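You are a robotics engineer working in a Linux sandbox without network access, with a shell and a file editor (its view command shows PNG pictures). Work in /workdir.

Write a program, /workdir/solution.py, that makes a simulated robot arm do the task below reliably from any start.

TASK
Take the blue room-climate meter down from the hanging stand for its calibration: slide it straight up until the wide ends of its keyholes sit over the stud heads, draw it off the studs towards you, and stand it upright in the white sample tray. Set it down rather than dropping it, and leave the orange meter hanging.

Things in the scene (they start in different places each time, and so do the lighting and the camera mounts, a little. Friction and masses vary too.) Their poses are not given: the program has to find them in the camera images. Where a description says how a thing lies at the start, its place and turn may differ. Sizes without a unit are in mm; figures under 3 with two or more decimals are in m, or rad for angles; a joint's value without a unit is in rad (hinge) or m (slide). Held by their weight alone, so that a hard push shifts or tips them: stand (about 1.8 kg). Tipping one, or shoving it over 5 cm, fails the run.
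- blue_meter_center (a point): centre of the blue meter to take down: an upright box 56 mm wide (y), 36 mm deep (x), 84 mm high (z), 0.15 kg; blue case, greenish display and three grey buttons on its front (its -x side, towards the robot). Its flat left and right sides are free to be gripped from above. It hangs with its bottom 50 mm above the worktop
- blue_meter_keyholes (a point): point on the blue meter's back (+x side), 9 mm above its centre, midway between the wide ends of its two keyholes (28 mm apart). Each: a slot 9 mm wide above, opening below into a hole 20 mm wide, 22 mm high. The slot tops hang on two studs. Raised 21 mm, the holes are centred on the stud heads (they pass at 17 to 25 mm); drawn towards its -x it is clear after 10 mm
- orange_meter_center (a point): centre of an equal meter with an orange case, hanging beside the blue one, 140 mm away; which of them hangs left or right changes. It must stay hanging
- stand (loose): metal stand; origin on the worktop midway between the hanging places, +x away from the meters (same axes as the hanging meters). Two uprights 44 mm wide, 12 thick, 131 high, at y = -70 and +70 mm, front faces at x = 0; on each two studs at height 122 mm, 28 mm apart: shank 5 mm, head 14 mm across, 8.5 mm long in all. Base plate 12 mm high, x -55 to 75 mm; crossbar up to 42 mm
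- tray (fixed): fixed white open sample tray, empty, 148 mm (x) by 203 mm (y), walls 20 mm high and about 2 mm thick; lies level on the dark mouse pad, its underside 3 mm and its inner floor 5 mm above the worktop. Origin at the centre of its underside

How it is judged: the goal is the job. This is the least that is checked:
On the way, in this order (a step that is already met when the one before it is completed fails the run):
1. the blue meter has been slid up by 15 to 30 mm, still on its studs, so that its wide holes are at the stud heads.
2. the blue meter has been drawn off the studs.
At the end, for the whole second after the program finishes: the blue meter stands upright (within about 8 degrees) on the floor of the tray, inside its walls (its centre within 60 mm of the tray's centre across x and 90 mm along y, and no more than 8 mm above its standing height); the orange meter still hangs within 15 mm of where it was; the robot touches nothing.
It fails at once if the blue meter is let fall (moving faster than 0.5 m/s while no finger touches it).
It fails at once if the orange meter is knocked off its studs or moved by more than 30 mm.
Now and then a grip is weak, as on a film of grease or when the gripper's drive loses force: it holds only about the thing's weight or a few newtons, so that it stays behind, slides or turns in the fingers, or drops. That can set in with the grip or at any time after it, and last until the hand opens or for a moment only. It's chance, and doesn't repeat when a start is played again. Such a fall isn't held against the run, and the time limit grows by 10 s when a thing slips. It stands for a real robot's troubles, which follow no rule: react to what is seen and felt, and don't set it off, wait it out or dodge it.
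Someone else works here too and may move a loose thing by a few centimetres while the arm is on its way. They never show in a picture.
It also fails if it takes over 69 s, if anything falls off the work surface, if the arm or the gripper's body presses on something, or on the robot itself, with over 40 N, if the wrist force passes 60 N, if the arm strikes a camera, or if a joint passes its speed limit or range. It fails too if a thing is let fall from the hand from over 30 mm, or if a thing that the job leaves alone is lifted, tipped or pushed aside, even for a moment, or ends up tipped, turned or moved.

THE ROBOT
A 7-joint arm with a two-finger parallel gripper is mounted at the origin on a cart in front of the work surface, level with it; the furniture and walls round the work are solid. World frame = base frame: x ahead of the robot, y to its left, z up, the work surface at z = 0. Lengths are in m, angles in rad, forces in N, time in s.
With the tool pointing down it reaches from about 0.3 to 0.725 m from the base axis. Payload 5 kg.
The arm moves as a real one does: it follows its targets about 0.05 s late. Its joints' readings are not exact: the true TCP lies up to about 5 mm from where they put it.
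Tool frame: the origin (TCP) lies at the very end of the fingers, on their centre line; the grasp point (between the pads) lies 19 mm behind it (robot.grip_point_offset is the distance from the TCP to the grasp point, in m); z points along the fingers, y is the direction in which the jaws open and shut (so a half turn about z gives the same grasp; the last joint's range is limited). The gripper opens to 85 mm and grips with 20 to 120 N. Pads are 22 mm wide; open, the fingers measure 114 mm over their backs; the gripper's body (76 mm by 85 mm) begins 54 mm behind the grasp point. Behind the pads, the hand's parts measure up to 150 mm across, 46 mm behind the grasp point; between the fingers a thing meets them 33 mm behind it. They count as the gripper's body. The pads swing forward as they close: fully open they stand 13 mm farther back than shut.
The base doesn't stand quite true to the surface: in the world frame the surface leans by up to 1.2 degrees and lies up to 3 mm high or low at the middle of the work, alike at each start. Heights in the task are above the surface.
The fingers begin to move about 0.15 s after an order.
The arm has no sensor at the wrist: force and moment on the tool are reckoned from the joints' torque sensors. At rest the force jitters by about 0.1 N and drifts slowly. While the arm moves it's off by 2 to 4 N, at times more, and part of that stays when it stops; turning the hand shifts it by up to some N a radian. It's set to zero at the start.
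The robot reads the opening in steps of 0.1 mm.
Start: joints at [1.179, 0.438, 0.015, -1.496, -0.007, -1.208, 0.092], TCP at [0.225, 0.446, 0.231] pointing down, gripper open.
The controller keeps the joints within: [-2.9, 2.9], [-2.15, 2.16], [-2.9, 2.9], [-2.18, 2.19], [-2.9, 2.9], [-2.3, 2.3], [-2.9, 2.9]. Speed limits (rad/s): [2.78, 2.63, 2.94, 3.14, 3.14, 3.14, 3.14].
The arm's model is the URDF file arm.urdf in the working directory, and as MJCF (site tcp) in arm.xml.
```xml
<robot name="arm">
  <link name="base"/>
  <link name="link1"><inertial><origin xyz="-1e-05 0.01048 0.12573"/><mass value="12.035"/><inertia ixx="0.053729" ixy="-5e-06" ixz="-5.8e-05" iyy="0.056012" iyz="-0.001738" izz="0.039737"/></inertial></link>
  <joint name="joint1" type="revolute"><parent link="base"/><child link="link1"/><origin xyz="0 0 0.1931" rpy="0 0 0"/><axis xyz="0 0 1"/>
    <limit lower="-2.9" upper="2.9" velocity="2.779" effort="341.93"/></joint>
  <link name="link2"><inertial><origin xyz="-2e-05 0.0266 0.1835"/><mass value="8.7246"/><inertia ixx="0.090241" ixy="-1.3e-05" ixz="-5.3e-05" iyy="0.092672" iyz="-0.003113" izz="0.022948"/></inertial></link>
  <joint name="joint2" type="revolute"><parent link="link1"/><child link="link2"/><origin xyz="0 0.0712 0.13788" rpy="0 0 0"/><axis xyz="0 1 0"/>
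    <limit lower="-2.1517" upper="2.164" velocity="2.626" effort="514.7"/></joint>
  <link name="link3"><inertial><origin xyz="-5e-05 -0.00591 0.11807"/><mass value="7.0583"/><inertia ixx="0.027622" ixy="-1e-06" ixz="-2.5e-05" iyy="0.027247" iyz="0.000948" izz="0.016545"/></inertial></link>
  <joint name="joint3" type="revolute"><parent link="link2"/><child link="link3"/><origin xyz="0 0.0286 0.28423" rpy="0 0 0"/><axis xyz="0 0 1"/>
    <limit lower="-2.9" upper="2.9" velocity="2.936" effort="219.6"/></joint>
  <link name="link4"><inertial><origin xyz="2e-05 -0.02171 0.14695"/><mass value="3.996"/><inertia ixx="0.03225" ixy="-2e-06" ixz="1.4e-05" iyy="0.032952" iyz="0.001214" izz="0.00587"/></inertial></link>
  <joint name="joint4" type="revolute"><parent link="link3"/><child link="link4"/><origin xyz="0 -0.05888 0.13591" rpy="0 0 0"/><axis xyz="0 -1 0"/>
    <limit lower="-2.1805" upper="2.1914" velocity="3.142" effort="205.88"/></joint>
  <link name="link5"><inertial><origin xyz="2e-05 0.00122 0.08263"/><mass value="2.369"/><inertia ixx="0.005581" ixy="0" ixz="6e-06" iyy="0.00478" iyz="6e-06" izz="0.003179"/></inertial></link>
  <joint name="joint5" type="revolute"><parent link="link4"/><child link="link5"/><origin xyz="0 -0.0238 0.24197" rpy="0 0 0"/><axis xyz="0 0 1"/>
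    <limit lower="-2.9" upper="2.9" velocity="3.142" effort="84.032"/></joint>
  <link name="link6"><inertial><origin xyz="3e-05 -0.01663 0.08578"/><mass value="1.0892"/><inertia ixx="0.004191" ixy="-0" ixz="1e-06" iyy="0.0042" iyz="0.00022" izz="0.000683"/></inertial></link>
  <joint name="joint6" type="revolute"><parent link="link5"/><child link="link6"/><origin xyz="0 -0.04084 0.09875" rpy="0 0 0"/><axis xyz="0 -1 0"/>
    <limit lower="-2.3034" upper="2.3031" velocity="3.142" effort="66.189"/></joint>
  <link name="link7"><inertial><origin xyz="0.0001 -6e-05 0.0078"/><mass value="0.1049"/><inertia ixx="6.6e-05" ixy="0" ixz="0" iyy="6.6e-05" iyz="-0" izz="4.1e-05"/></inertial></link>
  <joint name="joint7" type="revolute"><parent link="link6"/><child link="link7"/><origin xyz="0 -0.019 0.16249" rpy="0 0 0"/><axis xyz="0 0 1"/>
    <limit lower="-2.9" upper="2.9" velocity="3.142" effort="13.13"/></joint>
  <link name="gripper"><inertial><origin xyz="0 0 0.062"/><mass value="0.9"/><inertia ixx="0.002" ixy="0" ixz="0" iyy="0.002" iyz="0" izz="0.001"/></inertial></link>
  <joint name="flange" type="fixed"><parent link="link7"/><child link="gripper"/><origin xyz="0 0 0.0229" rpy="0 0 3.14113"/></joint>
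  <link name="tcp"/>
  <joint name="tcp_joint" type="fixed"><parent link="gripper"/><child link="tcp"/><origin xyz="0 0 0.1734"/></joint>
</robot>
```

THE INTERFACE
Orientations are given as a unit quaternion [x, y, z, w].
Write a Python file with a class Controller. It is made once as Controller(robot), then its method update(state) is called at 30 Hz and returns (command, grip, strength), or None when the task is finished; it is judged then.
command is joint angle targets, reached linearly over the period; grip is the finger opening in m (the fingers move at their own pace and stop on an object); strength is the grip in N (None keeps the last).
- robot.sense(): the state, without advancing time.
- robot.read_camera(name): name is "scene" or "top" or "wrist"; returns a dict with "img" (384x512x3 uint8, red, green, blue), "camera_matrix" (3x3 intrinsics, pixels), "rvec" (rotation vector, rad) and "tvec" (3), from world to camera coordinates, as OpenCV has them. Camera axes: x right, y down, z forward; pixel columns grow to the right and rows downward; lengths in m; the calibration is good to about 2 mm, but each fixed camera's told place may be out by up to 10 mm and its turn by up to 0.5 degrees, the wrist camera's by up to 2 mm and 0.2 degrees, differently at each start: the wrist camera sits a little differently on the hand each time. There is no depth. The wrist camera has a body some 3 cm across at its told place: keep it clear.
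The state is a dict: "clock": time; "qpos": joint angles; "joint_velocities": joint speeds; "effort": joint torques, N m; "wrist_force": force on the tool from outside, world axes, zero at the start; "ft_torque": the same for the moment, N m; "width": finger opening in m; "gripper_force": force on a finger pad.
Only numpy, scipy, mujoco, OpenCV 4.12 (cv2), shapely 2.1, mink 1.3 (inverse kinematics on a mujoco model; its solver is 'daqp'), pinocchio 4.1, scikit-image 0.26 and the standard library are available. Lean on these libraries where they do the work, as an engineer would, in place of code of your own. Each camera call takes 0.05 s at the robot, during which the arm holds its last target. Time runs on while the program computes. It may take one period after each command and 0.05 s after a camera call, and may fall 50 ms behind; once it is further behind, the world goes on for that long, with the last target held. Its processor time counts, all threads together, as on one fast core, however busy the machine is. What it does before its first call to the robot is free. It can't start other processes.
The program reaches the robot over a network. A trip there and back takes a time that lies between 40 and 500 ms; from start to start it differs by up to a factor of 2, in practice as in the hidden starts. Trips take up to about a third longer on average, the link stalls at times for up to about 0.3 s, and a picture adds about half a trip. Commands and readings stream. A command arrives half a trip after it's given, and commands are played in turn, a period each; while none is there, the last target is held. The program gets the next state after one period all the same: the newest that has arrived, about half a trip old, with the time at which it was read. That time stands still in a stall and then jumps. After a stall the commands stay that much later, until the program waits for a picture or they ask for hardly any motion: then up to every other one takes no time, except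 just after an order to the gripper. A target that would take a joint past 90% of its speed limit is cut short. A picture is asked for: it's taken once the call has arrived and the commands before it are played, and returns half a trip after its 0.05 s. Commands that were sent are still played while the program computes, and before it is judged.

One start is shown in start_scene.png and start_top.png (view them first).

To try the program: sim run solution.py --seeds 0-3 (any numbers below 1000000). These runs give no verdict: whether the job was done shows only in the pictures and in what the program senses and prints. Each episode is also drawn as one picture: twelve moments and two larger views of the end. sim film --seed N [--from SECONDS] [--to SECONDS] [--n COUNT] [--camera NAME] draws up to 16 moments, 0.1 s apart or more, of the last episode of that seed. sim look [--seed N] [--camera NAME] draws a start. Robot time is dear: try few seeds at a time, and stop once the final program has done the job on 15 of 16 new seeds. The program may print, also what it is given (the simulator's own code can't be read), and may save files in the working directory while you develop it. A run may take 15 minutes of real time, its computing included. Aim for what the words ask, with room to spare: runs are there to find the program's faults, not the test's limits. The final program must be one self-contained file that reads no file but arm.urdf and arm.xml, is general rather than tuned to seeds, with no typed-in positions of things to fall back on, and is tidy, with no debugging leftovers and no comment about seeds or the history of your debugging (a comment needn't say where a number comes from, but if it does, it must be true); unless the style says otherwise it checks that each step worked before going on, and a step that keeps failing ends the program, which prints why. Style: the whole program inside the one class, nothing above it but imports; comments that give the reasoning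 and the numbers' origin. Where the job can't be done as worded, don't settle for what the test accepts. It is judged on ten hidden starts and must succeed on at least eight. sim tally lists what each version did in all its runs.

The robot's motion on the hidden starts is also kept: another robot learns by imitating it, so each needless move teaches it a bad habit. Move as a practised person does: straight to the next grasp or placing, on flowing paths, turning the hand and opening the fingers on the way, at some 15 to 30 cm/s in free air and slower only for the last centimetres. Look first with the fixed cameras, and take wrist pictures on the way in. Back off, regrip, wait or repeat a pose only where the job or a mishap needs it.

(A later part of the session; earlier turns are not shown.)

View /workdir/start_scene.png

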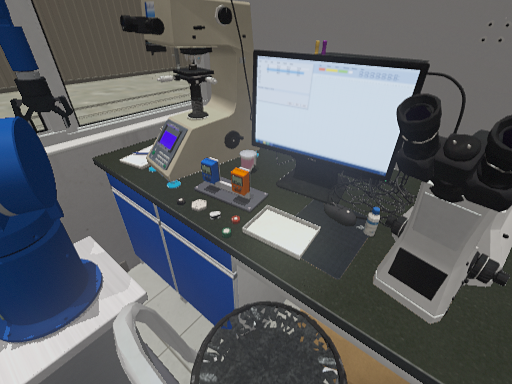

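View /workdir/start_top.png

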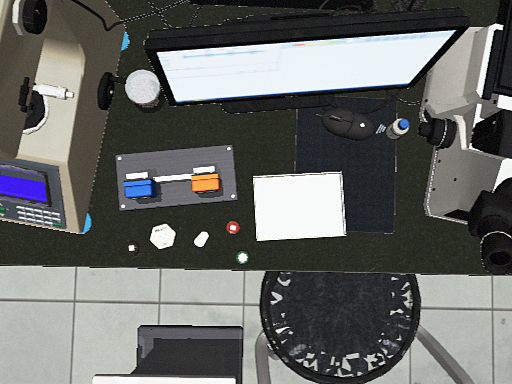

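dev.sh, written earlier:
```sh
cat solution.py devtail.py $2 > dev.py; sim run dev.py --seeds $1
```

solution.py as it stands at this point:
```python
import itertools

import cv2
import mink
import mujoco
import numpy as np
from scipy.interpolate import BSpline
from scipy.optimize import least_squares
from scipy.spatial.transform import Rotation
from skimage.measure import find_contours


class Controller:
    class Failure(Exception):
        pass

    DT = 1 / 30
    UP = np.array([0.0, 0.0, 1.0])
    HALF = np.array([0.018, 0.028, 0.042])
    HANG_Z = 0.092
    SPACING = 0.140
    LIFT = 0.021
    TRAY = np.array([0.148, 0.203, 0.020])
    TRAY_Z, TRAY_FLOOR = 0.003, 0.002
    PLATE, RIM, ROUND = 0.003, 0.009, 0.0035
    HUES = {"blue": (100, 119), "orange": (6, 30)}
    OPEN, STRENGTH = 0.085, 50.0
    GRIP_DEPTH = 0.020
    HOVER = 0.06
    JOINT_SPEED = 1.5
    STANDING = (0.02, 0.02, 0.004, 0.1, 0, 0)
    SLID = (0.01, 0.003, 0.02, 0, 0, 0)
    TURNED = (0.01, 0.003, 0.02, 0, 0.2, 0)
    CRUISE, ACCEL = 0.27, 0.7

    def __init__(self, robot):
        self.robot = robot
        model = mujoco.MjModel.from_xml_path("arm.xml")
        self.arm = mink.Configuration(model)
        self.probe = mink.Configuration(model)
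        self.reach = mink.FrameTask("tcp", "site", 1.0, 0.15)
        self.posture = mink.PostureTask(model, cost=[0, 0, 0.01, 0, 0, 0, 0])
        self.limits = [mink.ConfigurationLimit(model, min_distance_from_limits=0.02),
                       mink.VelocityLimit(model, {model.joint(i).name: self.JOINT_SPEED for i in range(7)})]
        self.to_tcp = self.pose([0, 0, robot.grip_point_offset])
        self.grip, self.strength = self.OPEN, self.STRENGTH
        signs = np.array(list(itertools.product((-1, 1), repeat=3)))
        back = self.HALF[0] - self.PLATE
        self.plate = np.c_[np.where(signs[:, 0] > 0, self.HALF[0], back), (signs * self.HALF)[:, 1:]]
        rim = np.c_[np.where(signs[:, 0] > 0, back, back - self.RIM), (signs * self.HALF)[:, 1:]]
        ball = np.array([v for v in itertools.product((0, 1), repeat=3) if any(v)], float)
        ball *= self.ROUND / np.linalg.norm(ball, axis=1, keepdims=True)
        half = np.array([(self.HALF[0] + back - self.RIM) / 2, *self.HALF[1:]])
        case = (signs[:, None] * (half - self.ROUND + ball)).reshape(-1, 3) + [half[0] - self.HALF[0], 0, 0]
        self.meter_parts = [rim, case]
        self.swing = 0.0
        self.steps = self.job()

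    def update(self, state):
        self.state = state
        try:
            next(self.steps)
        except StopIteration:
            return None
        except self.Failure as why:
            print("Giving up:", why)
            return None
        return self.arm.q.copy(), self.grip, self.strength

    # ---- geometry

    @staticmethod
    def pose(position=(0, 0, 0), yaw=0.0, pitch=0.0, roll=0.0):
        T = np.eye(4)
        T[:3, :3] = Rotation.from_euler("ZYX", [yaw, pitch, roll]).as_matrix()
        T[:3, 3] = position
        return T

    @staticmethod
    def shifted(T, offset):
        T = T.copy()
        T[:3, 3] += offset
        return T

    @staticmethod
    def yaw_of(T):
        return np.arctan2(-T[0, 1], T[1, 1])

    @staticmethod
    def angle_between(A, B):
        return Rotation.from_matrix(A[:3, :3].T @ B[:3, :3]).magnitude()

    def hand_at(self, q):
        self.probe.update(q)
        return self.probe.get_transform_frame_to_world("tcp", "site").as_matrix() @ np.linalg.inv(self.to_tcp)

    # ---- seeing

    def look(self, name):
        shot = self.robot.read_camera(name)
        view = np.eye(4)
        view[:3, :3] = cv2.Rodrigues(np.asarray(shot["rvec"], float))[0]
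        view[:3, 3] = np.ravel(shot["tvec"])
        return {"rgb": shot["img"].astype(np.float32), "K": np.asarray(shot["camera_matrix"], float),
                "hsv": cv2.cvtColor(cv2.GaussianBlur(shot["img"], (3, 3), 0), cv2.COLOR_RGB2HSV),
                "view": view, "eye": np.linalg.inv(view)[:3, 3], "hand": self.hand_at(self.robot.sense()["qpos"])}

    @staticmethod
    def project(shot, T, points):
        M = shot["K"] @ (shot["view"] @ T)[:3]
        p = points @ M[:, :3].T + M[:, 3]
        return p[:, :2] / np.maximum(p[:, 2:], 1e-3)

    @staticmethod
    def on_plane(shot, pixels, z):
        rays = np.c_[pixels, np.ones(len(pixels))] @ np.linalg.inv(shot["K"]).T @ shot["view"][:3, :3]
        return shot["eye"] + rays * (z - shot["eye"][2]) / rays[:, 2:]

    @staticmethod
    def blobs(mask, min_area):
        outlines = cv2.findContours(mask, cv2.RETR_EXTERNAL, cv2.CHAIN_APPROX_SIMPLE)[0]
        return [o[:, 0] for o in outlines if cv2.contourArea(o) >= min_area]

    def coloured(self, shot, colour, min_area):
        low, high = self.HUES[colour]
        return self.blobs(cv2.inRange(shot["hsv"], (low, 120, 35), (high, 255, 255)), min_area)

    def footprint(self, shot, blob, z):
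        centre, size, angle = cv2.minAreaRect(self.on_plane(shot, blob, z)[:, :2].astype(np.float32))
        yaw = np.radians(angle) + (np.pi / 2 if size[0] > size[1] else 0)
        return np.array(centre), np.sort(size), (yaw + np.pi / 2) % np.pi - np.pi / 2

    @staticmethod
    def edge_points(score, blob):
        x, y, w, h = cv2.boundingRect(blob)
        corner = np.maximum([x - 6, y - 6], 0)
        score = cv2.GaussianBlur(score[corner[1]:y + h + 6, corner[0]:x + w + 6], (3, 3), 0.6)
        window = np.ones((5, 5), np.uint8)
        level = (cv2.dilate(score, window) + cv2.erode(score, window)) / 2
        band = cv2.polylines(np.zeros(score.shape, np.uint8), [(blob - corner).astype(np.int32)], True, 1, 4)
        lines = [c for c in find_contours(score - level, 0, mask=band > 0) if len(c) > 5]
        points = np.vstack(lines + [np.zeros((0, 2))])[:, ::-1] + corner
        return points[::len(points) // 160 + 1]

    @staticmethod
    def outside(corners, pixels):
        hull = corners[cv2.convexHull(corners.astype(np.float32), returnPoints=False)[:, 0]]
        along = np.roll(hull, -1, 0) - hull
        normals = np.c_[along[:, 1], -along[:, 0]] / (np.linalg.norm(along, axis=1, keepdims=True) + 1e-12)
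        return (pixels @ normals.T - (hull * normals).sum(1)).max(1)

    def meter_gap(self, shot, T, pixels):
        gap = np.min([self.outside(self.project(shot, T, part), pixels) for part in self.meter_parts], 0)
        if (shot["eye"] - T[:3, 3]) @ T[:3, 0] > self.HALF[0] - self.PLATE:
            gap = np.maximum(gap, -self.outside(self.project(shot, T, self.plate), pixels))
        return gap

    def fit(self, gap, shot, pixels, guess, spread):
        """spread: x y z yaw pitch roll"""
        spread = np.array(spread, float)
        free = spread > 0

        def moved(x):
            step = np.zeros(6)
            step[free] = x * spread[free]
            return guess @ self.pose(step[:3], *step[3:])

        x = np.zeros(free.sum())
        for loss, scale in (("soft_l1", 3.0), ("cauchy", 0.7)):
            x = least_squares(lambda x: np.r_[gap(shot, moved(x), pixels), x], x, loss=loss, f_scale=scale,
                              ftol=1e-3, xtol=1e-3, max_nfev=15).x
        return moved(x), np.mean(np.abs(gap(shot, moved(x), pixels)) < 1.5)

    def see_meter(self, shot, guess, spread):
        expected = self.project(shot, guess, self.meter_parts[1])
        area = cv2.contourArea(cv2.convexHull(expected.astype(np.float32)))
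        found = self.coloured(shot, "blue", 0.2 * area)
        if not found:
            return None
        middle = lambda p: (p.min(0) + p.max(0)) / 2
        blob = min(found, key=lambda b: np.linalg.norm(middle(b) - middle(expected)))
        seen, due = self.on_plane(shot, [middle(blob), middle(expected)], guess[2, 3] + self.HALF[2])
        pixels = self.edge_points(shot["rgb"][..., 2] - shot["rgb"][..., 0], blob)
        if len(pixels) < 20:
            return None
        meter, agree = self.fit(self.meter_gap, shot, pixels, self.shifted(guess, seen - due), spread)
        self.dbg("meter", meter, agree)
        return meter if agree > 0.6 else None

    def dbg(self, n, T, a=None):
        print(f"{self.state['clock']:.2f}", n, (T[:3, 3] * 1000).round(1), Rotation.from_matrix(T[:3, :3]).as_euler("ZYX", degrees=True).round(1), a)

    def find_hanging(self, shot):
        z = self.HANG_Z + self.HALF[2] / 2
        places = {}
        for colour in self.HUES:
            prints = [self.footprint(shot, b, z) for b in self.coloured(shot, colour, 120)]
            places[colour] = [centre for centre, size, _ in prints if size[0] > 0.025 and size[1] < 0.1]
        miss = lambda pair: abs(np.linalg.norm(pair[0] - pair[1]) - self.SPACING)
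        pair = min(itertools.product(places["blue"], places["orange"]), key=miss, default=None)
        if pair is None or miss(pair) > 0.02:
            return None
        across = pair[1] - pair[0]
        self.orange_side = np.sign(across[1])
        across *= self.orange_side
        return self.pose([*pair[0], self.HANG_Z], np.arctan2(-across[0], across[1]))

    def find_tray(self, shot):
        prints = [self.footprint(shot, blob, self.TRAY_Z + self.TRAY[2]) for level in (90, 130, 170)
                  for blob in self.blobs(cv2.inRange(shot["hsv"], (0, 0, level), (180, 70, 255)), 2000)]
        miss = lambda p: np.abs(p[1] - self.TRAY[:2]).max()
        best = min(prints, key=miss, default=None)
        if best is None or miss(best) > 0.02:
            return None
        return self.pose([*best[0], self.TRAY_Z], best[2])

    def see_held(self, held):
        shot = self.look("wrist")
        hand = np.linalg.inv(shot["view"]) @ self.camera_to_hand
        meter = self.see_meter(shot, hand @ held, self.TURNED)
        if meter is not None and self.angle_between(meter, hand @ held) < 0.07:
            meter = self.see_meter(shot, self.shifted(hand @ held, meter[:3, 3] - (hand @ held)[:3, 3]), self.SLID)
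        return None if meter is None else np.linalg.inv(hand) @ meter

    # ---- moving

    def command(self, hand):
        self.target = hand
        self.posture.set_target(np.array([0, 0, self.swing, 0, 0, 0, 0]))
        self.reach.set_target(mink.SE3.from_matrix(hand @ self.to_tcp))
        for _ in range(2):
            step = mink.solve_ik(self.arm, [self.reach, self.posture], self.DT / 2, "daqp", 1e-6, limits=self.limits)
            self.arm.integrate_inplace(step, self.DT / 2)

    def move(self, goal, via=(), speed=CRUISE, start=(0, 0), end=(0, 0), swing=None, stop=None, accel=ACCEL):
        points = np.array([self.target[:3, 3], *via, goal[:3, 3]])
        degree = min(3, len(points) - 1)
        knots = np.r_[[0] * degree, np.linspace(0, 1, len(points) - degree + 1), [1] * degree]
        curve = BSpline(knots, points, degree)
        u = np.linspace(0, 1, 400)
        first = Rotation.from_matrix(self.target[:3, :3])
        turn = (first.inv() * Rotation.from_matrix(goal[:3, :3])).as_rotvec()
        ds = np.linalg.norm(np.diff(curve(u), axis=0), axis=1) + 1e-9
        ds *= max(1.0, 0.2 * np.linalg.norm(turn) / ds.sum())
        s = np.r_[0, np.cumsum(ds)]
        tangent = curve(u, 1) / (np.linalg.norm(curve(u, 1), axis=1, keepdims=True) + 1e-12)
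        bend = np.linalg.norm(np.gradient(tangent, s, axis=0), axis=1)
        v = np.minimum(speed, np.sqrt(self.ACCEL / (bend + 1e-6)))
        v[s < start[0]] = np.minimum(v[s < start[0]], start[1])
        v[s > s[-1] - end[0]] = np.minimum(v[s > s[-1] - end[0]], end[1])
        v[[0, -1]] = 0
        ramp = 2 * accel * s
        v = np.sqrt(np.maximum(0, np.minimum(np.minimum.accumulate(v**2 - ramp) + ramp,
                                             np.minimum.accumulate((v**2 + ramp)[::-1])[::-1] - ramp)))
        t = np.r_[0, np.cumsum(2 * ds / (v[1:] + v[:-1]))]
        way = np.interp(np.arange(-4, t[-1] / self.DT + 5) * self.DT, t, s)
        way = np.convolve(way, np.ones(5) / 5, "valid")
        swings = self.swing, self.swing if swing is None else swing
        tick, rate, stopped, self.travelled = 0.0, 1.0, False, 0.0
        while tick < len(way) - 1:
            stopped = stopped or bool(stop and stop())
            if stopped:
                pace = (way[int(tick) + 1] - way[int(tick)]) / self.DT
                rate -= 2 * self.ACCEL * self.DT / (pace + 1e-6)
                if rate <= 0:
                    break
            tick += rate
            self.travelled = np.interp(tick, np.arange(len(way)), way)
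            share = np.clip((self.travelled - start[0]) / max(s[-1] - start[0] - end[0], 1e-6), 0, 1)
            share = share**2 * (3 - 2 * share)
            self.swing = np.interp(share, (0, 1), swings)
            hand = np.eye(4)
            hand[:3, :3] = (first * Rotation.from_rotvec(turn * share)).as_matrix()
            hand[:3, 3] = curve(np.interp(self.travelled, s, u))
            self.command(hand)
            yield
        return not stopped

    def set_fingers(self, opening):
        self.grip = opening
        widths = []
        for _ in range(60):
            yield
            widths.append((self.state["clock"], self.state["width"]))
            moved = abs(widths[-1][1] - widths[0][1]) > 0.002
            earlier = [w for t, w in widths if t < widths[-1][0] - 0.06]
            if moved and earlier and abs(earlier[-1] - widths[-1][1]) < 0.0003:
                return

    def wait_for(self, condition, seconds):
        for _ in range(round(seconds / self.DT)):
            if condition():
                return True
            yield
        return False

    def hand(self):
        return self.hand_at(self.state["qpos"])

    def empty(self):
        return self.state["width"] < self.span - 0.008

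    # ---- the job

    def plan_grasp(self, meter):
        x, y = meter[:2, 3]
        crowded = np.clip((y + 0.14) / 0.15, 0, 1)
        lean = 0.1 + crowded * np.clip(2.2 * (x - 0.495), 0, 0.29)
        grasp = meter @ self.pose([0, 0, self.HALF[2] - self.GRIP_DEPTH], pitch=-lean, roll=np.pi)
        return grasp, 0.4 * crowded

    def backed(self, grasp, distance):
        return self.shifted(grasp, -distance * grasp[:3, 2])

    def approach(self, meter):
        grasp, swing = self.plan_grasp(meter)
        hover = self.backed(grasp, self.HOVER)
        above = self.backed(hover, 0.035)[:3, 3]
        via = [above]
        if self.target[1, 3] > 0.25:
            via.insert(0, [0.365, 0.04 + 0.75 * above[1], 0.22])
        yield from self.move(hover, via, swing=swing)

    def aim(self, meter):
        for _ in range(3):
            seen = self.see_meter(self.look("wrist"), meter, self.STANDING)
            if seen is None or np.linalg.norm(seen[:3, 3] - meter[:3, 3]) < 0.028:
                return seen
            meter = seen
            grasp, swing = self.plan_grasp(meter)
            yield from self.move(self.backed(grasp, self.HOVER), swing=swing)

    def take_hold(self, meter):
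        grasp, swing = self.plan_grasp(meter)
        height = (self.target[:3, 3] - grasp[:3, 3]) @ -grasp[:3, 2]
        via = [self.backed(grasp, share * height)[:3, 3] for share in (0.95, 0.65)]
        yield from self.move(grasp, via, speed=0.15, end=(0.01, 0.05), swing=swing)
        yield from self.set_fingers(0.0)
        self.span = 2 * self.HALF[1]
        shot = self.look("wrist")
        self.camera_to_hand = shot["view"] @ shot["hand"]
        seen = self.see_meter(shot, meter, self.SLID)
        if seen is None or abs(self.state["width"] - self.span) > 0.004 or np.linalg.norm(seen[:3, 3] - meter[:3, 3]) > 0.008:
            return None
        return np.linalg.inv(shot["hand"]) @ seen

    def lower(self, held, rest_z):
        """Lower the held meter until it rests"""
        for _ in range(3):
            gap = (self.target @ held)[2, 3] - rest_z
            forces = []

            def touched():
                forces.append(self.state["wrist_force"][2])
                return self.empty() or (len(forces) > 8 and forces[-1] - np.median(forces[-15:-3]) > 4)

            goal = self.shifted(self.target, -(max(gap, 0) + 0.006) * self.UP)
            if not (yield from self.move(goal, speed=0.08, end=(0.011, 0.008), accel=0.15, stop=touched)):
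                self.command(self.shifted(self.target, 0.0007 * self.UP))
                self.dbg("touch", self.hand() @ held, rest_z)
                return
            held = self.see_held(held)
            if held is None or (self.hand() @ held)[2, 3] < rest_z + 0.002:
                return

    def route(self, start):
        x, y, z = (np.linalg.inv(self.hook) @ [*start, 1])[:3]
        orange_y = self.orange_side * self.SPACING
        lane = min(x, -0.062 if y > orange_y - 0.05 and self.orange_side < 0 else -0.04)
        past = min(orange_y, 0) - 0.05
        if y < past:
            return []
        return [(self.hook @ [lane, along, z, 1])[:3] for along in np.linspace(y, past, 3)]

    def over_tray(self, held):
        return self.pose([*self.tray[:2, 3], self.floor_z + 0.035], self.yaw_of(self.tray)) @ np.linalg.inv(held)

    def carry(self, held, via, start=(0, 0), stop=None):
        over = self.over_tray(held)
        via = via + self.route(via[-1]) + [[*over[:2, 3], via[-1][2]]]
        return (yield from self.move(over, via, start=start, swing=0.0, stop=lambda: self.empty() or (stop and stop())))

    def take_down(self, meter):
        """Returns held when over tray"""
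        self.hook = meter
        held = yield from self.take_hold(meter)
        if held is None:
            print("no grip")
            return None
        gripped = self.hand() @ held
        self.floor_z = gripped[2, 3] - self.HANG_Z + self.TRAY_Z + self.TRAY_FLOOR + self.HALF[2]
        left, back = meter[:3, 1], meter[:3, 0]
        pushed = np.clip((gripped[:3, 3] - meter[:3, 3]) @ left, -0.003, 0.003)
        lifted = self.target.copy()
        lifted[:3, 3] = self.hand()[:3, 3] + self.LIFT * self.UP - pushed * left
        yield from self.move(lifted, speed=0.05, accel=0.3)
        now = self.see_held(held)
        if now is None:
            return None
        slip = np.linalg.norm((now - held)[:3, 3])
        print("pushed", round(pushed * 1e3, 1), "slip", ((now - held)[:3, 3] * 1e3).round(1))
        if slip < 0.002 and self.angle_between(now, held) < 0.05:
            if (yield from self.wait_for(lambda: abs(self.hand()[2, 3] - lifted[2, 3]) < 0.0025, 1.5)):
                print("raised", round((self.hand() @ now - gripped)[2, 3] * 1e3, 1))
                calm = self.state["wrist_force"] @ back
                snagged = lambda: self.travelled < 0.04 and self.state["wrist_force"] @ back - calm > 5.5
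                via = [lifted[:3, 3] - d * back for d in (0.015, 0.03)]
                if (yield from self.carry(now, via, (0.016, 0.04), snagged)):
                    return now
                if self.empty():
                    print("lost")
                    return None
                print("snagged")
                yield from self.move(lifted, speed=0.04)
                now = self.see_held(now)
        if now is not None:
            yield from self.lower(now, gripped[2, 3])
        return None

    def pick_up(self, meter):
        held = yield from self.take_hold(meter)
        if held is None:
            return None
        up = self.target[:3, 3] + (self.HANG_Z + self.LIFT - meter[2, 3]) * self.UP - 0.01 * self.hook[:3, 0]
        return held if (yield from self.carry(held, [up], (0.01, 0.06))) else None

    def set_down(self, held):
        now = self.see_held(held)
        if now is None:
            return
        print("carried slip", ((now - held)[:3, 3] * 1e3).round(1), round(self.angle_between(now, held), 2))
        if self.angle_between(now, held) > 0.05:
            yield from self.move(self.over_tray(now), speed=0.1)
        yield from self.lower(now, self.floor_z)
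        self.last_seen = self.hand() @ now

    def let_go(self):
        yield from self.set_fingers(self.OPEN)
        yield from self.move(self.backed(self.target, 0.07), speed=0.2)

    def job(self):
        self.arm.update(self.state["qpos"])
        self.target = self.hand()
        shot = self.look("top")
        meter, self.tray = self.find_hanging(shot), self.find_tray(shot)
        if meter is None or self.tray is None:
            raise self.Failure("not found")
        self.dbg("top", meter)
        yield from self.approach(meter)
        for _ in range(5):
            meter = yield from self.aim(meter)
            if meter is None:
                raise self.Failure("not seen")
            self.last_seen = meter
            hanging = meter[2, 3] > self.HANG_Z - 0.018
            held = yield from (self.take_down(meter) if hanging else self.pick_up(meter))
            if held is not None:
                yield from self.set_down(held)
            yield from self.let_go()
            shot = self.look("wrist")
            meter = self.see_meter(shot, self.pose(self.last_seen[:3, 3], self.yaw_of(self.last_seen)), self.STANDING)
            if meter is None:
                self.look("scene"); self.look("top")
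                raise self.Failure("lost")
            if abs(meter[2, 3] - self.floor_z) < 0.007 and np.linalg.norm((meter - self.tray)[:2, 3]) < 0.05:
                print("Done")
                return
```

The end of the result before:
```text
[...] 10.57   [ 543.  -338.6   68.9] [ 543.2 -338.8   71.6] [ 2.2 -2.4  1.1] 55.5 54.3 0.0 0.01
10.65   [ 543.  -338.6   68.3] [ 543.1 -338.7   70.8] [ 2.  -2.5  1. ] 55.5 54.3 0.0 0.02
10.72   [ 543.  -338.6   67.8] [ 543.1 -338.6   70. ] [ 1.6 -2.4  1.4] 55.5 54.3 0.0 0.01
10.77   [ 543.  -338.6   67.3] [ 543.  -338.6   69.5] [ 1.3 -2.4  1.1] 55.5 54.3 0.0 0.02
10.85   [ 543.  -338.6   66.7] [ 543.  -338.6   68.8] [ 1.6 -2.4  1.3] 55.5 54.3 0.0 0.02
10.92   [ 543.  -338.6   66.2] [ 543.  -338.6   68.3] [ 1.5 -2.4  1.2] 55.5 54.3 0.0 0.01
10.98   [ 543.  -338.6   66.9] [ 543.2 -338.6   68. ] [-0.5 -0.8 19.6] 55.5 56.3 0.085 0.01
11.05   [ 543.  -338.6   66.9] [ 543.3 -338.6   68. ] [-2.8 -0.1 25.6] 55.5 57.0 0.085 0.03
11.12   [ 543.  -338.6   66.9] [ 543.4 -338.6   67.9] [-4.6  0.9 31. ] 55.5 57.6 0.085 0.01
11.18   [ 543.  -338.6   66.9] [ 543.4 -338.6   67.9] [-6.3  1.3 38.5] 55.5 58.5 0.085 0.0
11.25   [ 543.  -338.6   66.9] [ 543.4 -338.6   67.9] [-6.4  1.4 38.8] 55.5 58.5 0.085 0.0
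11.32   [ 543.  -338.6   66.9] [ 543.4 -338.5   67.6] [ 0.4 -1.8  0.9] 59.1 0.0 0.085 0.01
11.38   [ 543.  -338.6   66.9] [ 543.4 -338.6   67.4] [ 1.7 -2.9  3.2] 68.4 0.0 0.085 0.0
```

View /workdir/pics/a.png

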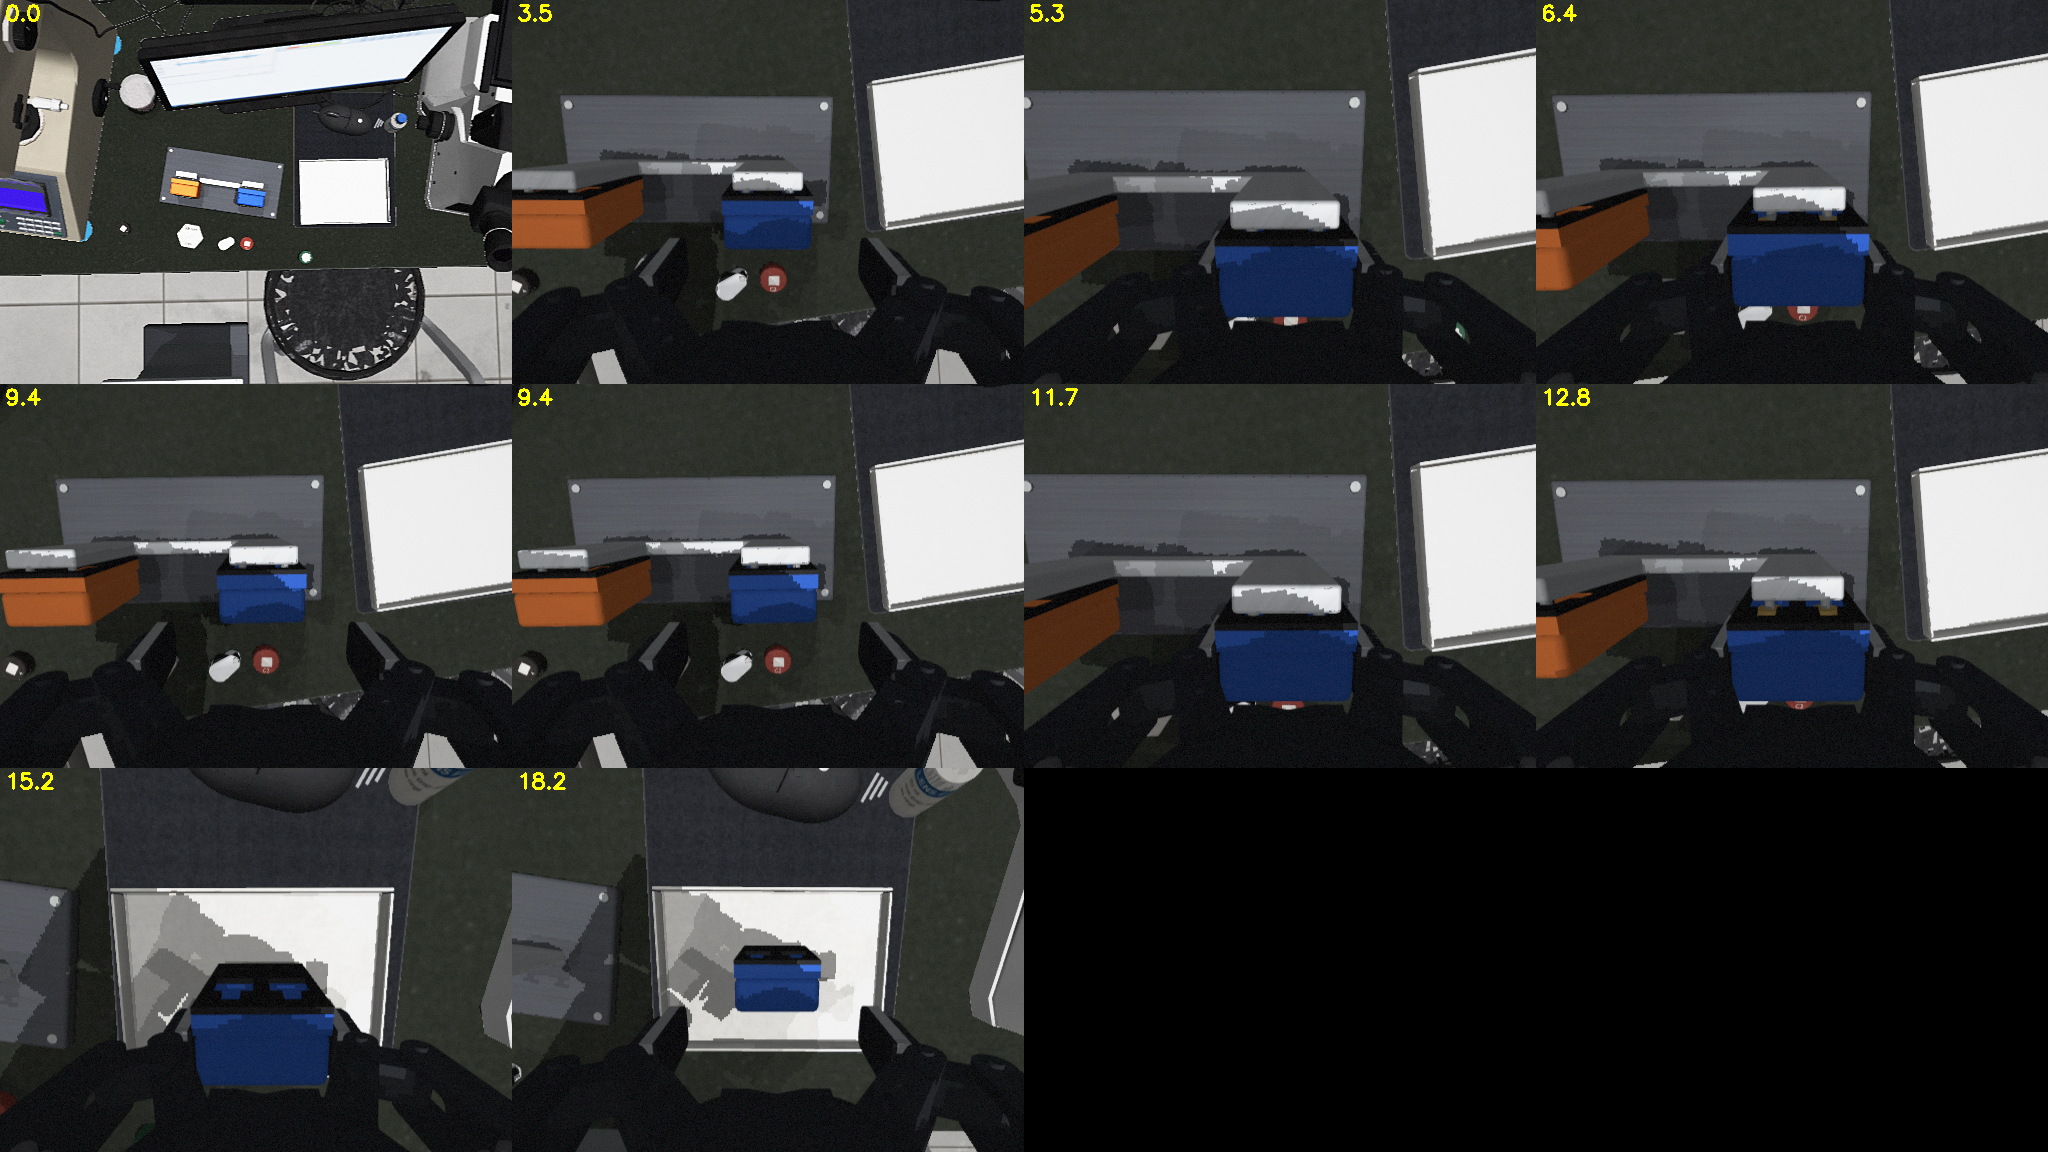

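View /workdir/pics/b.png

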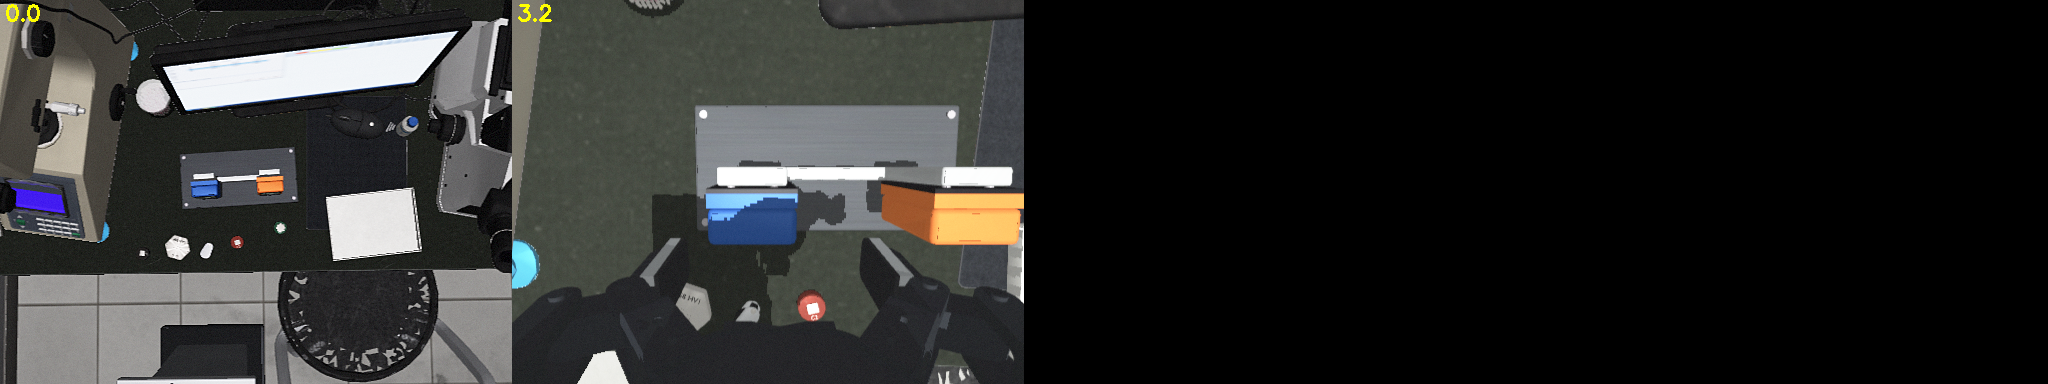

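```bash
cd /workdir; cat > id.py <<'E'
import pickle,glob,numpy as np,cv2
np.set_printoptions(precision=1,suppress=True,linewidth=200)
S,L=pickle.load(open('d/r1799221845_179.pkl','rb'))
s=S[1]
for p in [(197,205),(215,205),(198,240),(230,250),(130,300),(200,490),(265,10),(220,380)]: print(p,s['rgb'][p],s['hsv'][p])
for f in ['1799221849_131','1799221613_129','1799221845_878','1799221856_569']:
  S,L=pickle.load(open(f'd/r{f}.pkl','rb'))
  t=np.array([l[0]['clock'] for l in L]);Q=np.array([l[0]['qpos'] for l in L]);C=np.array([l[1] for l in L]);E=np.array([l[0]['effort'] for l in L])
  i0=[s['i'] for s in S if s['name']=='wrist'][2 if f.endswith('129') else 1]
  print(f)
  for i in range(i0-24,i0+34,2): print(round(t[i],2),(C[i]-Q[i0])[[1,3,5]]*1e3,(Q[i]-Q[i0])[[1,3,5]]*1e3,E[i][[1,3,5]])
E
python id.py
```

```text
(197, 205) [135 204 254] [103 120 254]
(215, 205) [124 191 254] [105 135 252]
(198, 240) [151 219 255] [100 106 255]
(230, 250) [ 38  68 124] [110 174 126]
(130, 300) [132 136 139] [109  15 140]
(200, 490) [255 201 106] [ 19 149 255]
(265, 10) [119 230 252] [ 95 137 252]
(220, 380) [160  87  49] [ 11 182 160]
1799221849_131
4.02 [-0.8 -0.4 -0.9] [-28.4   8.2 -20.5] [-57.3   4.3   5.8]
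4.08 [ 0.6 -0.4 -0. ] [-16.3   7.2 -13.2] [-54.6   0.3   5.9]
4.15 [ 0.7 -0.4  0. ] [-9.4  5.9 -7.8] [-33.   -0.1   6. ]
4.22 [ 0.7 -0.4  0. ] [-5.   4.1 -3.4] [-23.1   0.8   5.9]
4.28 [ 0.7 -0.4  0. ] [-2.1  2.7 -1. ] [-26.9   1.2   5.8]
4.35 [ 0.7 -0.4  0. ] [-0.1  1.6 -0. ] [-30.8   1.1   6. ]
4.42 [ 0.7 -0.4  0. ] [0.  1.1 0. ] [-27.5   0.7   6. ]
4.47 [ 0.7 -0.4  0. ] [0.  0.8 0. ] [-26.8   0.4   6.1]
4.55 [ 0.7 -0.4  0. ] [0.  0.5 0. ] [-25.4   0.4   6. ]
4.61 [ 0.7 -0.4  0. ] [0.  0.2 0. ] [-24.3   0.4   6. ]
4.68 [ 0.7 -0.4  0. ] [0. 0. 0.] [-23.1   0.5   6.1]
4.75 [ 0.7 -0.4  0. ] [-0.  0. -0.] [-21.8  -0.    6.1]
4.82 [ 0.6 -0.3 -0.1] [0. 0. 0.] [-20.5  -0.3   6.2]
5.21 [-0.1  0.3 -1. ] [-0.  0. -0.] [-20.4  -0.2   6.1]
5.27 [-2.5  2.2 -4.1] [0. 0. 0.] [-20.5  -0.3   6.1]
5.34 [-6.7  5.8 -9.8] [-0. -0. -0.] [-20.8  -0.2   6.1]
5.39 [-12.   10.5 -17.1] [-0. -0. -0.] [-23.5   0.5   5.9]
5.47 [-17.5  15.3 -24.8] [ 0.  0. -0.] [-37.    4.1   4.4]
5.54 [-22.9  20.2 -32.6] [-0.   0.1  0.1] [-73.   14.5   0.2]
5.61 [-28.   24.9 -40. ] [-0.4  0.8  0.1] [-103.5   22.1   -5.8]
5.68 [-32.   28.6 -45.9] [-2.7  3.5 -5.4] [-113.9   25.7   -5.6]
5.74 [-34.1  30.6 -49.1] [ -7.4   7.9 -16.5] [-119.3   29.2   -4.6]
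5.81 [-34.8  31.3 -50.1] [-14.7  14.3 -26.8] [-109.5   28.5   -4.2]
5.88 [-34.9  31.3 -50.2] [-23.   21.1 -36.7] [-91.8  25.6  -3.2]
6.25 [-35.6  29.9 -49.5] [-36.1  30.3 -49.2] [-70.5  28.7  -3.9]
6.32 [-38.1  24.9 -47.2] [-36.1  30.4 -49.2] [-67.7  29.4  -4.2]
6.39 [-42.4  16.5 -43.3] [-36.1  30.7 -50. ] [-65.2  28.6  -3.4]
6.45 [-47.2   7.1 -38.9] [-36.1  30.9 -50.2] [-65.   28.1  -3.2]
6.52 [-51.9  -2.2 -34.5] [-36.1  30.9 -50.2] [-82.   16.   -1.8]
1799221613_129
3.87 [-6.9 -0.9 -5.9] [-31.5  -4.7 -23.9] [-64.   18.4   5.7]
3.92 [-1.6 -0.2 -2.1] [-19.2  -2.1 -17. ] [-66.   21.1   5.7]
4.0 [ 0.8  0.1 -0.4] [-10.4  -2.  -10.1] [-41.7  24.7   5.8]
4.06 [ 1.   0.1 -0.2] [-6.5 -2.  -5.5] [-26.   27.1   5.7]
4.35 [ 1.   0.1 -0.2] [ 0.  -0.  -0.2] [-27.5  25.5   5.6]
4.42 [ 1.   0.1 -0.2] [ 0.  -0.  -0.2] [-25.6  25.4   5.7]
4.48 [ 1.   0.1 -0.2] [ 0.  -0.  -0.2] [-23.7  25.5   5.6]
4.56 [ 1.   0.1 -0.2] [ 0.  -0.  -0.2] [-21.6  25.7   5.7]
4.62 [ 1.   0.1 -0.2] [ 0.  -0.  -0.2] [-20.   25.7   5.7]
4.68 [ 1.   0.1 -0.2] [ 0.  -0.  -0.2] [-18.   25.8   5.6]
4.75 [ 1.   0.1 -0.2] [ 0.  -0.  -0.2] [-16.2  26.    5.6]
4.82 [ 1.   0.1 -0.2] [-0. -0. -0.] [-14.2  25.9   5.5]
4.89 [ 0.9  0.2 -0.4] [0. 0. 0.] [-12.3  26.    5.3]
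5.19 [-0.8  1.6 -2.7] [-0.  0.  0.] [-12.2  26.    5.3]
5.25 [-4.8  5.2 -8.2] [-0.  0.  0.] [-12.5  26.1   5.3]
5.32 [-10.4  10.1 -16.1] [ 0.   0.2 -0. ] [-24.7  27.2   4.2]
5.39 [-16.2  15.3 -24.3] [0.  1.4 0. ] [-58.3  30.4  -0.1]
5.46 [-21.9  20.5 -32.6] [ 0.   5.2 -0.4] [-101.8   27.9   -5.5]
5.52 [-27.5  25.6 -41. ] [-0.6  9.7 -6.2] [-123.    27.    -4.5]
5.59 [-32.2  29.8 -47.9] [ -4.7  15.7 -15.2] [-118.5   27.1   -5. ]
5.66 [-34.6  32.1 -51.6] [-10.5  20.8 -24.2] [-107.4   27.4   -4.3]
5.72 [-35.1  32.5 -52.3] [-16.9  25.9 -32.7] [-96.9  26.9  -4.1]
6.01 [-35.7  31.1 -51.8] [-32.1  32.7 -49.5] [-94.5  26.1  -3.6]
6.08 [-37.7  26.6 -50.3] [-32.5  32.7 -50. ] [-98.5  25.9  -3.9]
6.14 [-40.9  19.  -47.8] [-32.9  32.7 -50.4] [-101.2   24.    -4. ]
6.21 [-44.6  10.7 -45.2] [-33.8  32.7 -50.5] [-107.6   12.9   -3.5]
6.28 [-48.2   2.4 -42.5] [-35.8  32.2 -50.5] [-112.9   -4.9   -1.8]
6.34 [-52.   -6.2 -39.8] [-39.3  26.7 -50.5] [-106.    -4.9    0.8]
6.41 [-57.3 -18.4 -36.1] [-43.6  16.6 -50.5] [-100.7    0.     4.2]
1799221845_878
4.22 [-0.1 -0.4 -0.4] [-35.2   6.5 -26.4] [-49.5   4.6   5.5]
4.28 [ 0.4 -0.4 -0.1] [-20.1   5.4 -16.9] [-63.3   2.5   5.6]
4.36 [ 0.4 -0.4 -0.1] [-10.2   4.4 -10.2] [-48.6   1.4   5.7]
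4.42 [ 0.4 -0.4 -0.1] [-5.6  3.3 -5.3] [-29.2   1.3   5.5]
4.48 [ 0.4 -0.4 -0.1] [-2.7  2.5 -2.1] [-27.1   1.2   5.1]
4.55 [ 0.4 -0.4 -0.1] [-0.6  1.8 -0.3] [-32.2   1.    5.4]
4.62 [ 0.4 -0.4 -0.1] [ 0.   1.1 -0. ] [-30.8   0.9   5.4]
4.68 [ 0.4 -0.4 -0.1] [ 0.   0.7 -0. ] [-30.9   0.7   5.4]
4.76 [ 0.4 -0.4 -0.1] [ 0.   0.4 -0. ] [-30.3   0.7   5.4]
4.82 [ 0.4 -0.4 -0.1] [ 0.   0.2 -0. ] [-29.6   0.7   5.3]
4.88 [ 0.4 -0.4 -0.1] [ 0.  0. -0.] [-29.    0.6   5.3]
4.96 [ 0.4 -0.4 -0.1] [-0.  0. -0.] [-28.2   0.1   5.3]
5.03 [ 0.3 -0.4 -0.1] [0. 0. 0.] [-27.4  -0.2   5.3]
5.4 [-0.4  0.2 -1.1] [-0.  0.  0.] [-23.   -2.    5.2]
5.48 [-2.6  2.1 -4.3] [-0. -0.  0.] [-22.3  -2.4   5.1]
5.53 [ -6.6   5.4 -10. ] [-0. -0.  0.] [-21.7  -2.6   5.1]
5.61 [-11.6   9.7 -17.3] [-0.  0.  0.] [-25.8  -1.7   4.6]
5.68 [-16.8  14.3 -25.1] [-0.  0.  0.] [-43.3   2.9   2.4]
5.74 [-22.   18.8 -32.9] [-0.   0.1  0. ] [-73.9  11.8  -2.1]
5.81 [-26.8  23.2 -40.3] [-0.3  0.5  0.1] [-105.3   21.4   -7.7]
5.87 [-30.5  26.6 -46.1] [-2.   2.3 -5.2] [-112.8   24.    -6.7]
5.94 [-32.5  28.4 -49.2] [ -6.7   6.4 -17.7] [-121.9   29.8   -5.1]
6.01 [-33.1  29.  -50.1] [-13.4  12.3 -28.1] [-113.    28.4   -5.2]
6.07 [-33.1  29.  -50.2] [-20.3  18.  -36.2] [-99.2  26.4  -4. ]
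6.46 [-33.8  27.6 -49.5] [-34.2  27.7 -49.3] [-76.1  30.4  -4.1]
6.53 [-36.4  22.4 -47.1] [-34.2  27.9 -49.3] [-73.6  29.5  -4.5]
6.6 [-40.7  13.6 -42.9] [-34.2  28.5 -50.1] [-71.6  28.6  -3.6]
6.67 [-45.6   3.9 -38.3] [-34.2  28.8 -50.5] [-71.2  28.   -3.3]
6.73 [-50.4  -5.8 -33.7] [-34.2  28.8 -50.5] [-85.7  17.5  -2.2]
1799221856_569
4.79 [ 0.6  0.  -0.3] [-20.9   5.  -26.1] [-57.2   8.9   5.8]
4.86 [ 0.7 -0.  -0.1] [-11.7   3.1 -16.9] [-56.1   7.3   5.8]
4.92 [ 0.7 -0.  -0.1] [-6.4  2.1 -9.7] [-40.7   5.6   6. ]
4.99 [ 0.7 -0.  -0.1] [-3.   1.1 -3.9] [-34.9   5.8   5.8]
5.07 [ 0.7 -0.  -0.1] [-0.7  0.2 -0.5] [-38.2   6.2   5.8]
5.12 [ 0.7 -0.  -0.1] [-0. -0. -0.] [-37.4   6.2   5.9]
5.2 [ 0.7 -0.  -0.1] [ 0. -0.  0.] [-34.9   6.1   6. ]
5.26 [ 0.7 -0.  -0.1] [ 0. -0.  0.] [-33.8   6.1   6. ]
5.33 [ 0.7 -0.  -0.1] [ 0. -0. -0.] [-32.4   6.1   5.8]
5.4 [ 0.7 -0.  -0.1] [ 0. -0.  0.] [-30.9   6.2   5.9]
5.47 [ 0.7 -0.  -0.1] [ 0. -0.  0.] [-29.6   6.2   5.8]
5.52 [ 0.7 -0.  -0.1] [0. 0. 0.] [-28.5   6.2   5.8]
5.6 [ 0.7  0.  -0.1] [0. 0. 0.] [-26.9   6.1   5.8]
6.02 [ 0.   0.3 -1.1] [0. 0. 0.] [-18.3   6.2   5.6]
6.09 [-2.   1.3 -4.1] [-0.  0.  0.] [-16.6   6.3   5.7]
6.14 [-5.7  3.2 -9.7] [0.1 0.  0. ] [-18.9   6.1   5.6]
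6.22 [-10.4   5.7 -16.8] [0.5 0.1 0.1] [-24.9   6.5   5.3]
6.28 [-15.2   8.3 -24.2] [0.6 0.1 0.1] [-33.5   8.1   4.3]
6.36 [-20.   11.  -31.8] [0.6 0.1 0.1] [-62.4  13.    0.4]
6.42 [-24.5  13.7 -38.9] [0.6 0.1 0.1] [-98.7  19.7  -5.3]
6.49 [-27.9  15.8 -44.4] [ 0.1  0.1 -3. ] [-120.3   27.4   -7. ]
6.55 [-29.8  16.9 -47.3] [ -1.8   0.  -10.6] [-127.4   33.6   -5.4]
6.62 [-30.3  17.3 -48.2] [ -6.9   2.8 -22.4] [-132.8   34.7   -4.5]
6.68 [-30.3  17.3 -48.3] [-13.2   6.9 -31.6] [-118.8   32.8   -2.9]
7.12 [-31.   16.  -47.7] [-31.4  16.2 -47.3] [-83.4  33.5  -4.1]
7.18 [-33.5  11.3 -45.5] [-31.4  16.3 -47.4] [-81.6  34.2  -4.2]
7.25 [-37.6   3.4 -41.9] [-31.4  16.8 -47.9] [-79.2  31.7  -3.7]
7.32 [-42.3  -5.3 -37.8] [-31.4  17.3 -48.3] [-78.5  30.8  -3.5]
7.38 [-46.9 -14.  -33.8] [-31.4  17.3 -48.3] [-90.   23.2  -2.6]
```

```bash
cd /workdir; python - <<'E'
s=open('solution.py').read()
s=s.replace('''HUES = {"blue": (100, 119), "orange": (6, 30)}''','''HUES = {"blue": (92, 119), "orange": (6, 32)}''')
s=s.replace('''        return self.blobs(cv2.inRange(shot["hsv"], (low, 120, 35), (high, 255, 255)), min_area)''',
'''        mask = cv2.inRange(shot["hsv"], (low, 120, 35), (high, 255, 255))
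        mask |= cv2.inRange(shot["hsv"], (low, 60, 220), (high, 255, 255))
        return self.blobs(mask, min_area)''')
s=s.replace('''        yield from self.set_fingers(0.0)
        self.span''','''        self.grip = 0.0
        yield from self.wait_for(lambda: False, 0.15)
        self.command(self.shifted(grasp, 0.002 * self.UP))
        yield from self.set_fingers(0.0)
        self.gripped_at = self.hand()
        self.span''')
s=s.replace("gripped = self.hand() @ held","gripped = self.gripped_at @ held").replace("lifted[:3, 3] = self.hand()[:3, 3]","lifted[:3, 3] = self.gripped_at[:3, 3]")
s=s.replace("self.command(self.shifted(self.target, 0.0007 * self.UP))","self.command(self.shifted(self.target, (self.hand()[2, 3] - self.target[2, 3] + 0.0005) * self.UP))")
s=s.replace('''print("pushed", round(pushed * 1e3, 1),''','''print("pushed", round(pushed * 1e3, 1), "heldy", round(held[1, 3] * 1e3, 1),''')
s=s.replace('''        if held is None:
            print("no grip")''','''        if held is None:
            print("no grip")''')
s=s.replace('''                    print("lost")
''','''                    print("lost")
                    self.last_seen = self.pose([*self.hand()[:2, 3], self.floor_z], self.yaw_of(self.hand() @ now))
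''')
open('solution.py','w').write(s)
E
cat > sm.py <<'E'
import pickle,sys,glob,os,numpy as np,solution
np.set_printoptions(precision=1,suppress=True,linewidth=200)
class R: grip_point_offset=.0187
C=solution.Controller(R())
for f in sorted(glob.glob('d/r*.pkl'),key=os.path.getmtime)[-int(sys.argv[1]):]:
    S,L=pickle.load(open(f,'rb'));w=[s['i'] for s in S if s['name']=='wrist']
    if len(w)<4: continue
    H=np.array([C.hand_at(l[0]['qpos'])[:3,3] for l in L])*1e3;T=np.array([l[2][:3,3] for l in L])*1e3;F=np.array([l[0]['wrist_force'] for l in L]);G=np.array([l[0]['gripper_force'] for l in L])
    b=L[w[1]][2][:3,0].copy();b[2]=0;b/=np.linalg.norm(b);l=np.cross([0,0,1],b)
    a=slice(w[1],w[2]+3);d=H[a]-H[w[1]]
    dr=[i for i in range(w[2]+1,w[3]) if (H[i]-H[w[1]])@b>-11 and abs((H[i]-H[w[1]])@l)<10]
    dr2=[i for i in range(w[2]+1,w[3]) if np.linalg.norm(T[i]-T[w[2]])<40]
    print(f[3:-4],'lift x',np.array([(d@b).min(),(d@b).max()]),'F',np.abs(F[a]-F[w[1]-12]).max(0),'draw z',np.array([H[dr,2].min(),H[dr,2].max()])-H[w[1],2],'y',np.array([f(((H[dr]-T[w[2]])@l)) for f in(min,max)]),'Fb',round(((F[dr2]-F[w[2]+1])@b).max(),1),'gmin',G[w[1]:w[3]].min().round())
E
sh dev.sh 3,10-16 | grep -v -e drawn -e ' meter .* \(0.[89]\|1.0\)[0-9]*$' -e printed; python sm.py 8
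```

```text
seed 3: ran (14.53 s)
  peaks (forces smoothed over 0.04 s; joint_speed as a share of its limit): {'wrist_N': 21.69, 'joint_speed': 0.3}
    log 1799221973_657
    0.00 top [575.4 -67.5  92. ] [2.9 0.  0. ] None
    pushed 0.2 heldy 1.4 slip [-0.  0.  0.]
    raised 21.7
    carried slip [-0.1 -0.   0.2] 0.0
    11.32 touch [ 498.3 -444.1   44.1] [ 5.5 -0.  -0. ] 0.04378819147567692
    Done
seed 10: ran (13.6 s)
  peaks (forces smoothed over 0.04 s; joint_speed as a share of its limit): {'wrist_N': 21.68, 'joint_speed': 0.33}
    log 1799221973_919
    0.00 top [552.  -26.8  92. ] [9. 0. 0.] None
    pushed -0.1 heldy 0.1 slip [ 0.1 -0.  -0.1]
    raised 21.9
    carried slip [-1.1 -0.1  4.7] 0.0
    10.52 touch [ 489.  -418.3   41.7] [-10.1   0.   -0.1] 0.040460268428501714
    Done
seed 11: ran (19.73 s)
  peaks (forces smoothed over 0.04 s; joint_speed as a share of its limit): {'wrist_N': 22.3, 'joint_speed': 0.31}
    log 1799221973_446
    0.00 top [ 540.  -186.8   92. ] [-16.1   0.    0. ] None
    pushed -2.2 heldy 2.2 slip [ 2.  -0.3  0.8]
    7.90 touch [ 553.1 -183.6   85.3] [-16.   -0.1  -0. ] 0.08493668601182452
    pushed -1.8 heldy 2.1 slip [-0. -0.  0.]
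    raised 19.1
    carried slip [-0. -0.  0.] 0.0
    16.68 touch [ 554.  -435.9   41.8] [-8.2 -0.  -0. ] 0.04023769377776125
    Done
seed 12: ran (14.2 s)
  peaks (forces smoothed over 0.04 s; joint_speed as a share of its limit): {'wrist_N': 34.71, 'joint_speed': 0.27}
    log 1799221973_330
    0.00 top [ 540.6 -131.5   92. ] [-11.5   0.    0. ] None
    pushed -1.3 heldy 1.6 slip [ 0.  -0.  -0.1]
    raised 22.0
    carried slip [-0. -0.  0.] 0.0
    10.90 touch [ 533.9 -370.1   43.3] [-2.3 -0.   0. ] 0.041746099458935274
    Done
seed 13: ran (14.16 s)
  peaks (forces smoothed over 0.04 s; joint_speed as a share of its limit): {'wrist_N': 34.49, 'joint_speed': 0.47}
    log 1799221986_991
    0.00 top [614.5 -30.   92. ] [-8.  0.  0.] None
    pushed -2.2 heldy 2.2 slip [-0.1  0.   0.2]
    raised 21.6
    carried slip [-0.1  0.   0.2] 0.0
    11.04 touch [ 524.9 -380.2   44.1] [ 7.1  0.  -0. ] 0.04410066082633758
    Done
seed 14: ran (13.7 s)
  peaks (forces smoothed over 0.04 s; joint_speed as a share of its limit): {'wrist_N': 21.33, 'joint_speed': 0.48}
    log 1799221989_135
    0.00 top [603.5  63.5  92. ] [-14.4   0.    0. ] None
    pushed -1.5 heldy 1.8 slip [ 0.1 -0.  -0.1]
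    raised 19.2
    carried slip [-0.4 -0.   0.5] 0.0
    10.18 touch [ 600.4 -285.4   44.1] [-10.7  -0.   -0. ] 0.043112336455178035
    11.58 meter [ 609.  -287.5   28.7] [0.4 0.  0. ] 0.3541666666666667
    Giving up: lost
seed 15: ran (13.71 s)
  peaks (forces smoothed over 0.04 s; joint_speed as a share of its limit): {'wrist_N': 18.44, 'joint_speed': 0.27}
    log 1799221989_238
    0.00 top [ 575.  -144.2   92. ] [-15.4   0.    0. ] None
    pushed 0.5 heldy -0.6 slip [ 0.1  0.  -0.2]
    raised 21.6
    carried slip [-0.1  0.   0.2] 0.0
    10.61 touch [ 554.2 -410.1   44.6] [-10.9  -0.    0.1] 0.04340152195267587
    Done
seed 16: ran (14.37 s)
  peaks (forces smoothed over 0.04 s; joint_speed as a share of its limit): {'wrist_N': 26.59, 'joint_speed': 0.27}
    log 1799221999_625
    0.00 top [ 564.5 -161.2   92. ] [-5.1  0.   0. ] None
    pushed -1.2 heldy 1.2 slip [ 0. -0. -0.]
    raised 22.0
    carried slip [-0.1  0.   0.1] 0.0
    11.08 touch [ 525.9 -423.1   43.2] [10.6 -0.   0. ] 0.042183397551868715
    Done
8 run
1799221973_657 lift x [-3.4  0. ] F [6.7 1.1 6.3] draw z [20.1 21.7] y [-2.   1.8] Fb 3.7 gmin 54.0
1799221973_919 lift x [-3.4  0.2] F [4.9 1.2 6.9] draw z [20.1 21.8] y [-0.2  3.1] Fb 3.7 gmin 12.0
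1799221973_330 lift x [-3.9  0. ] F [5.9 0.8 5.8] draw z [19.7 21.9] y [-0.5 -0.3] Fb 2.7 gmin 54.0
1799221973_446 lift x [-2.3  0.1] F [3.9 2.  3.8] draw z [ 0.3 64.7] y [-0.3  0.7] Fb 7.0 gmin 0.0
1799221986_991 lift x [-2.   0.2] F [4.  1.5 5.5] draw z [20.4 21.8] y [-0.8 -0.3] Fb 3.8 gmin 55.0
1799221989_238 lift x [-3.7  0. ] F [5.2 1.6 8.2] draw z [20.6 21.7] y [-1.5 -0.4] Fb 5.3 gmin 53.0
1799221989_135 lift x [-2.5  0.3] F [5.3 3.2 9. ] draw z [19.5 22.1] y [-1.6  0.2] Fb 1.8 gmin 55.0
1799221999_625 lift x [-3.8  0. ] F [5.5 1.6 6.2] draw z [19.9 21.9] y [-0.3  0.8] Fb 4.0 gmin 55.0
```

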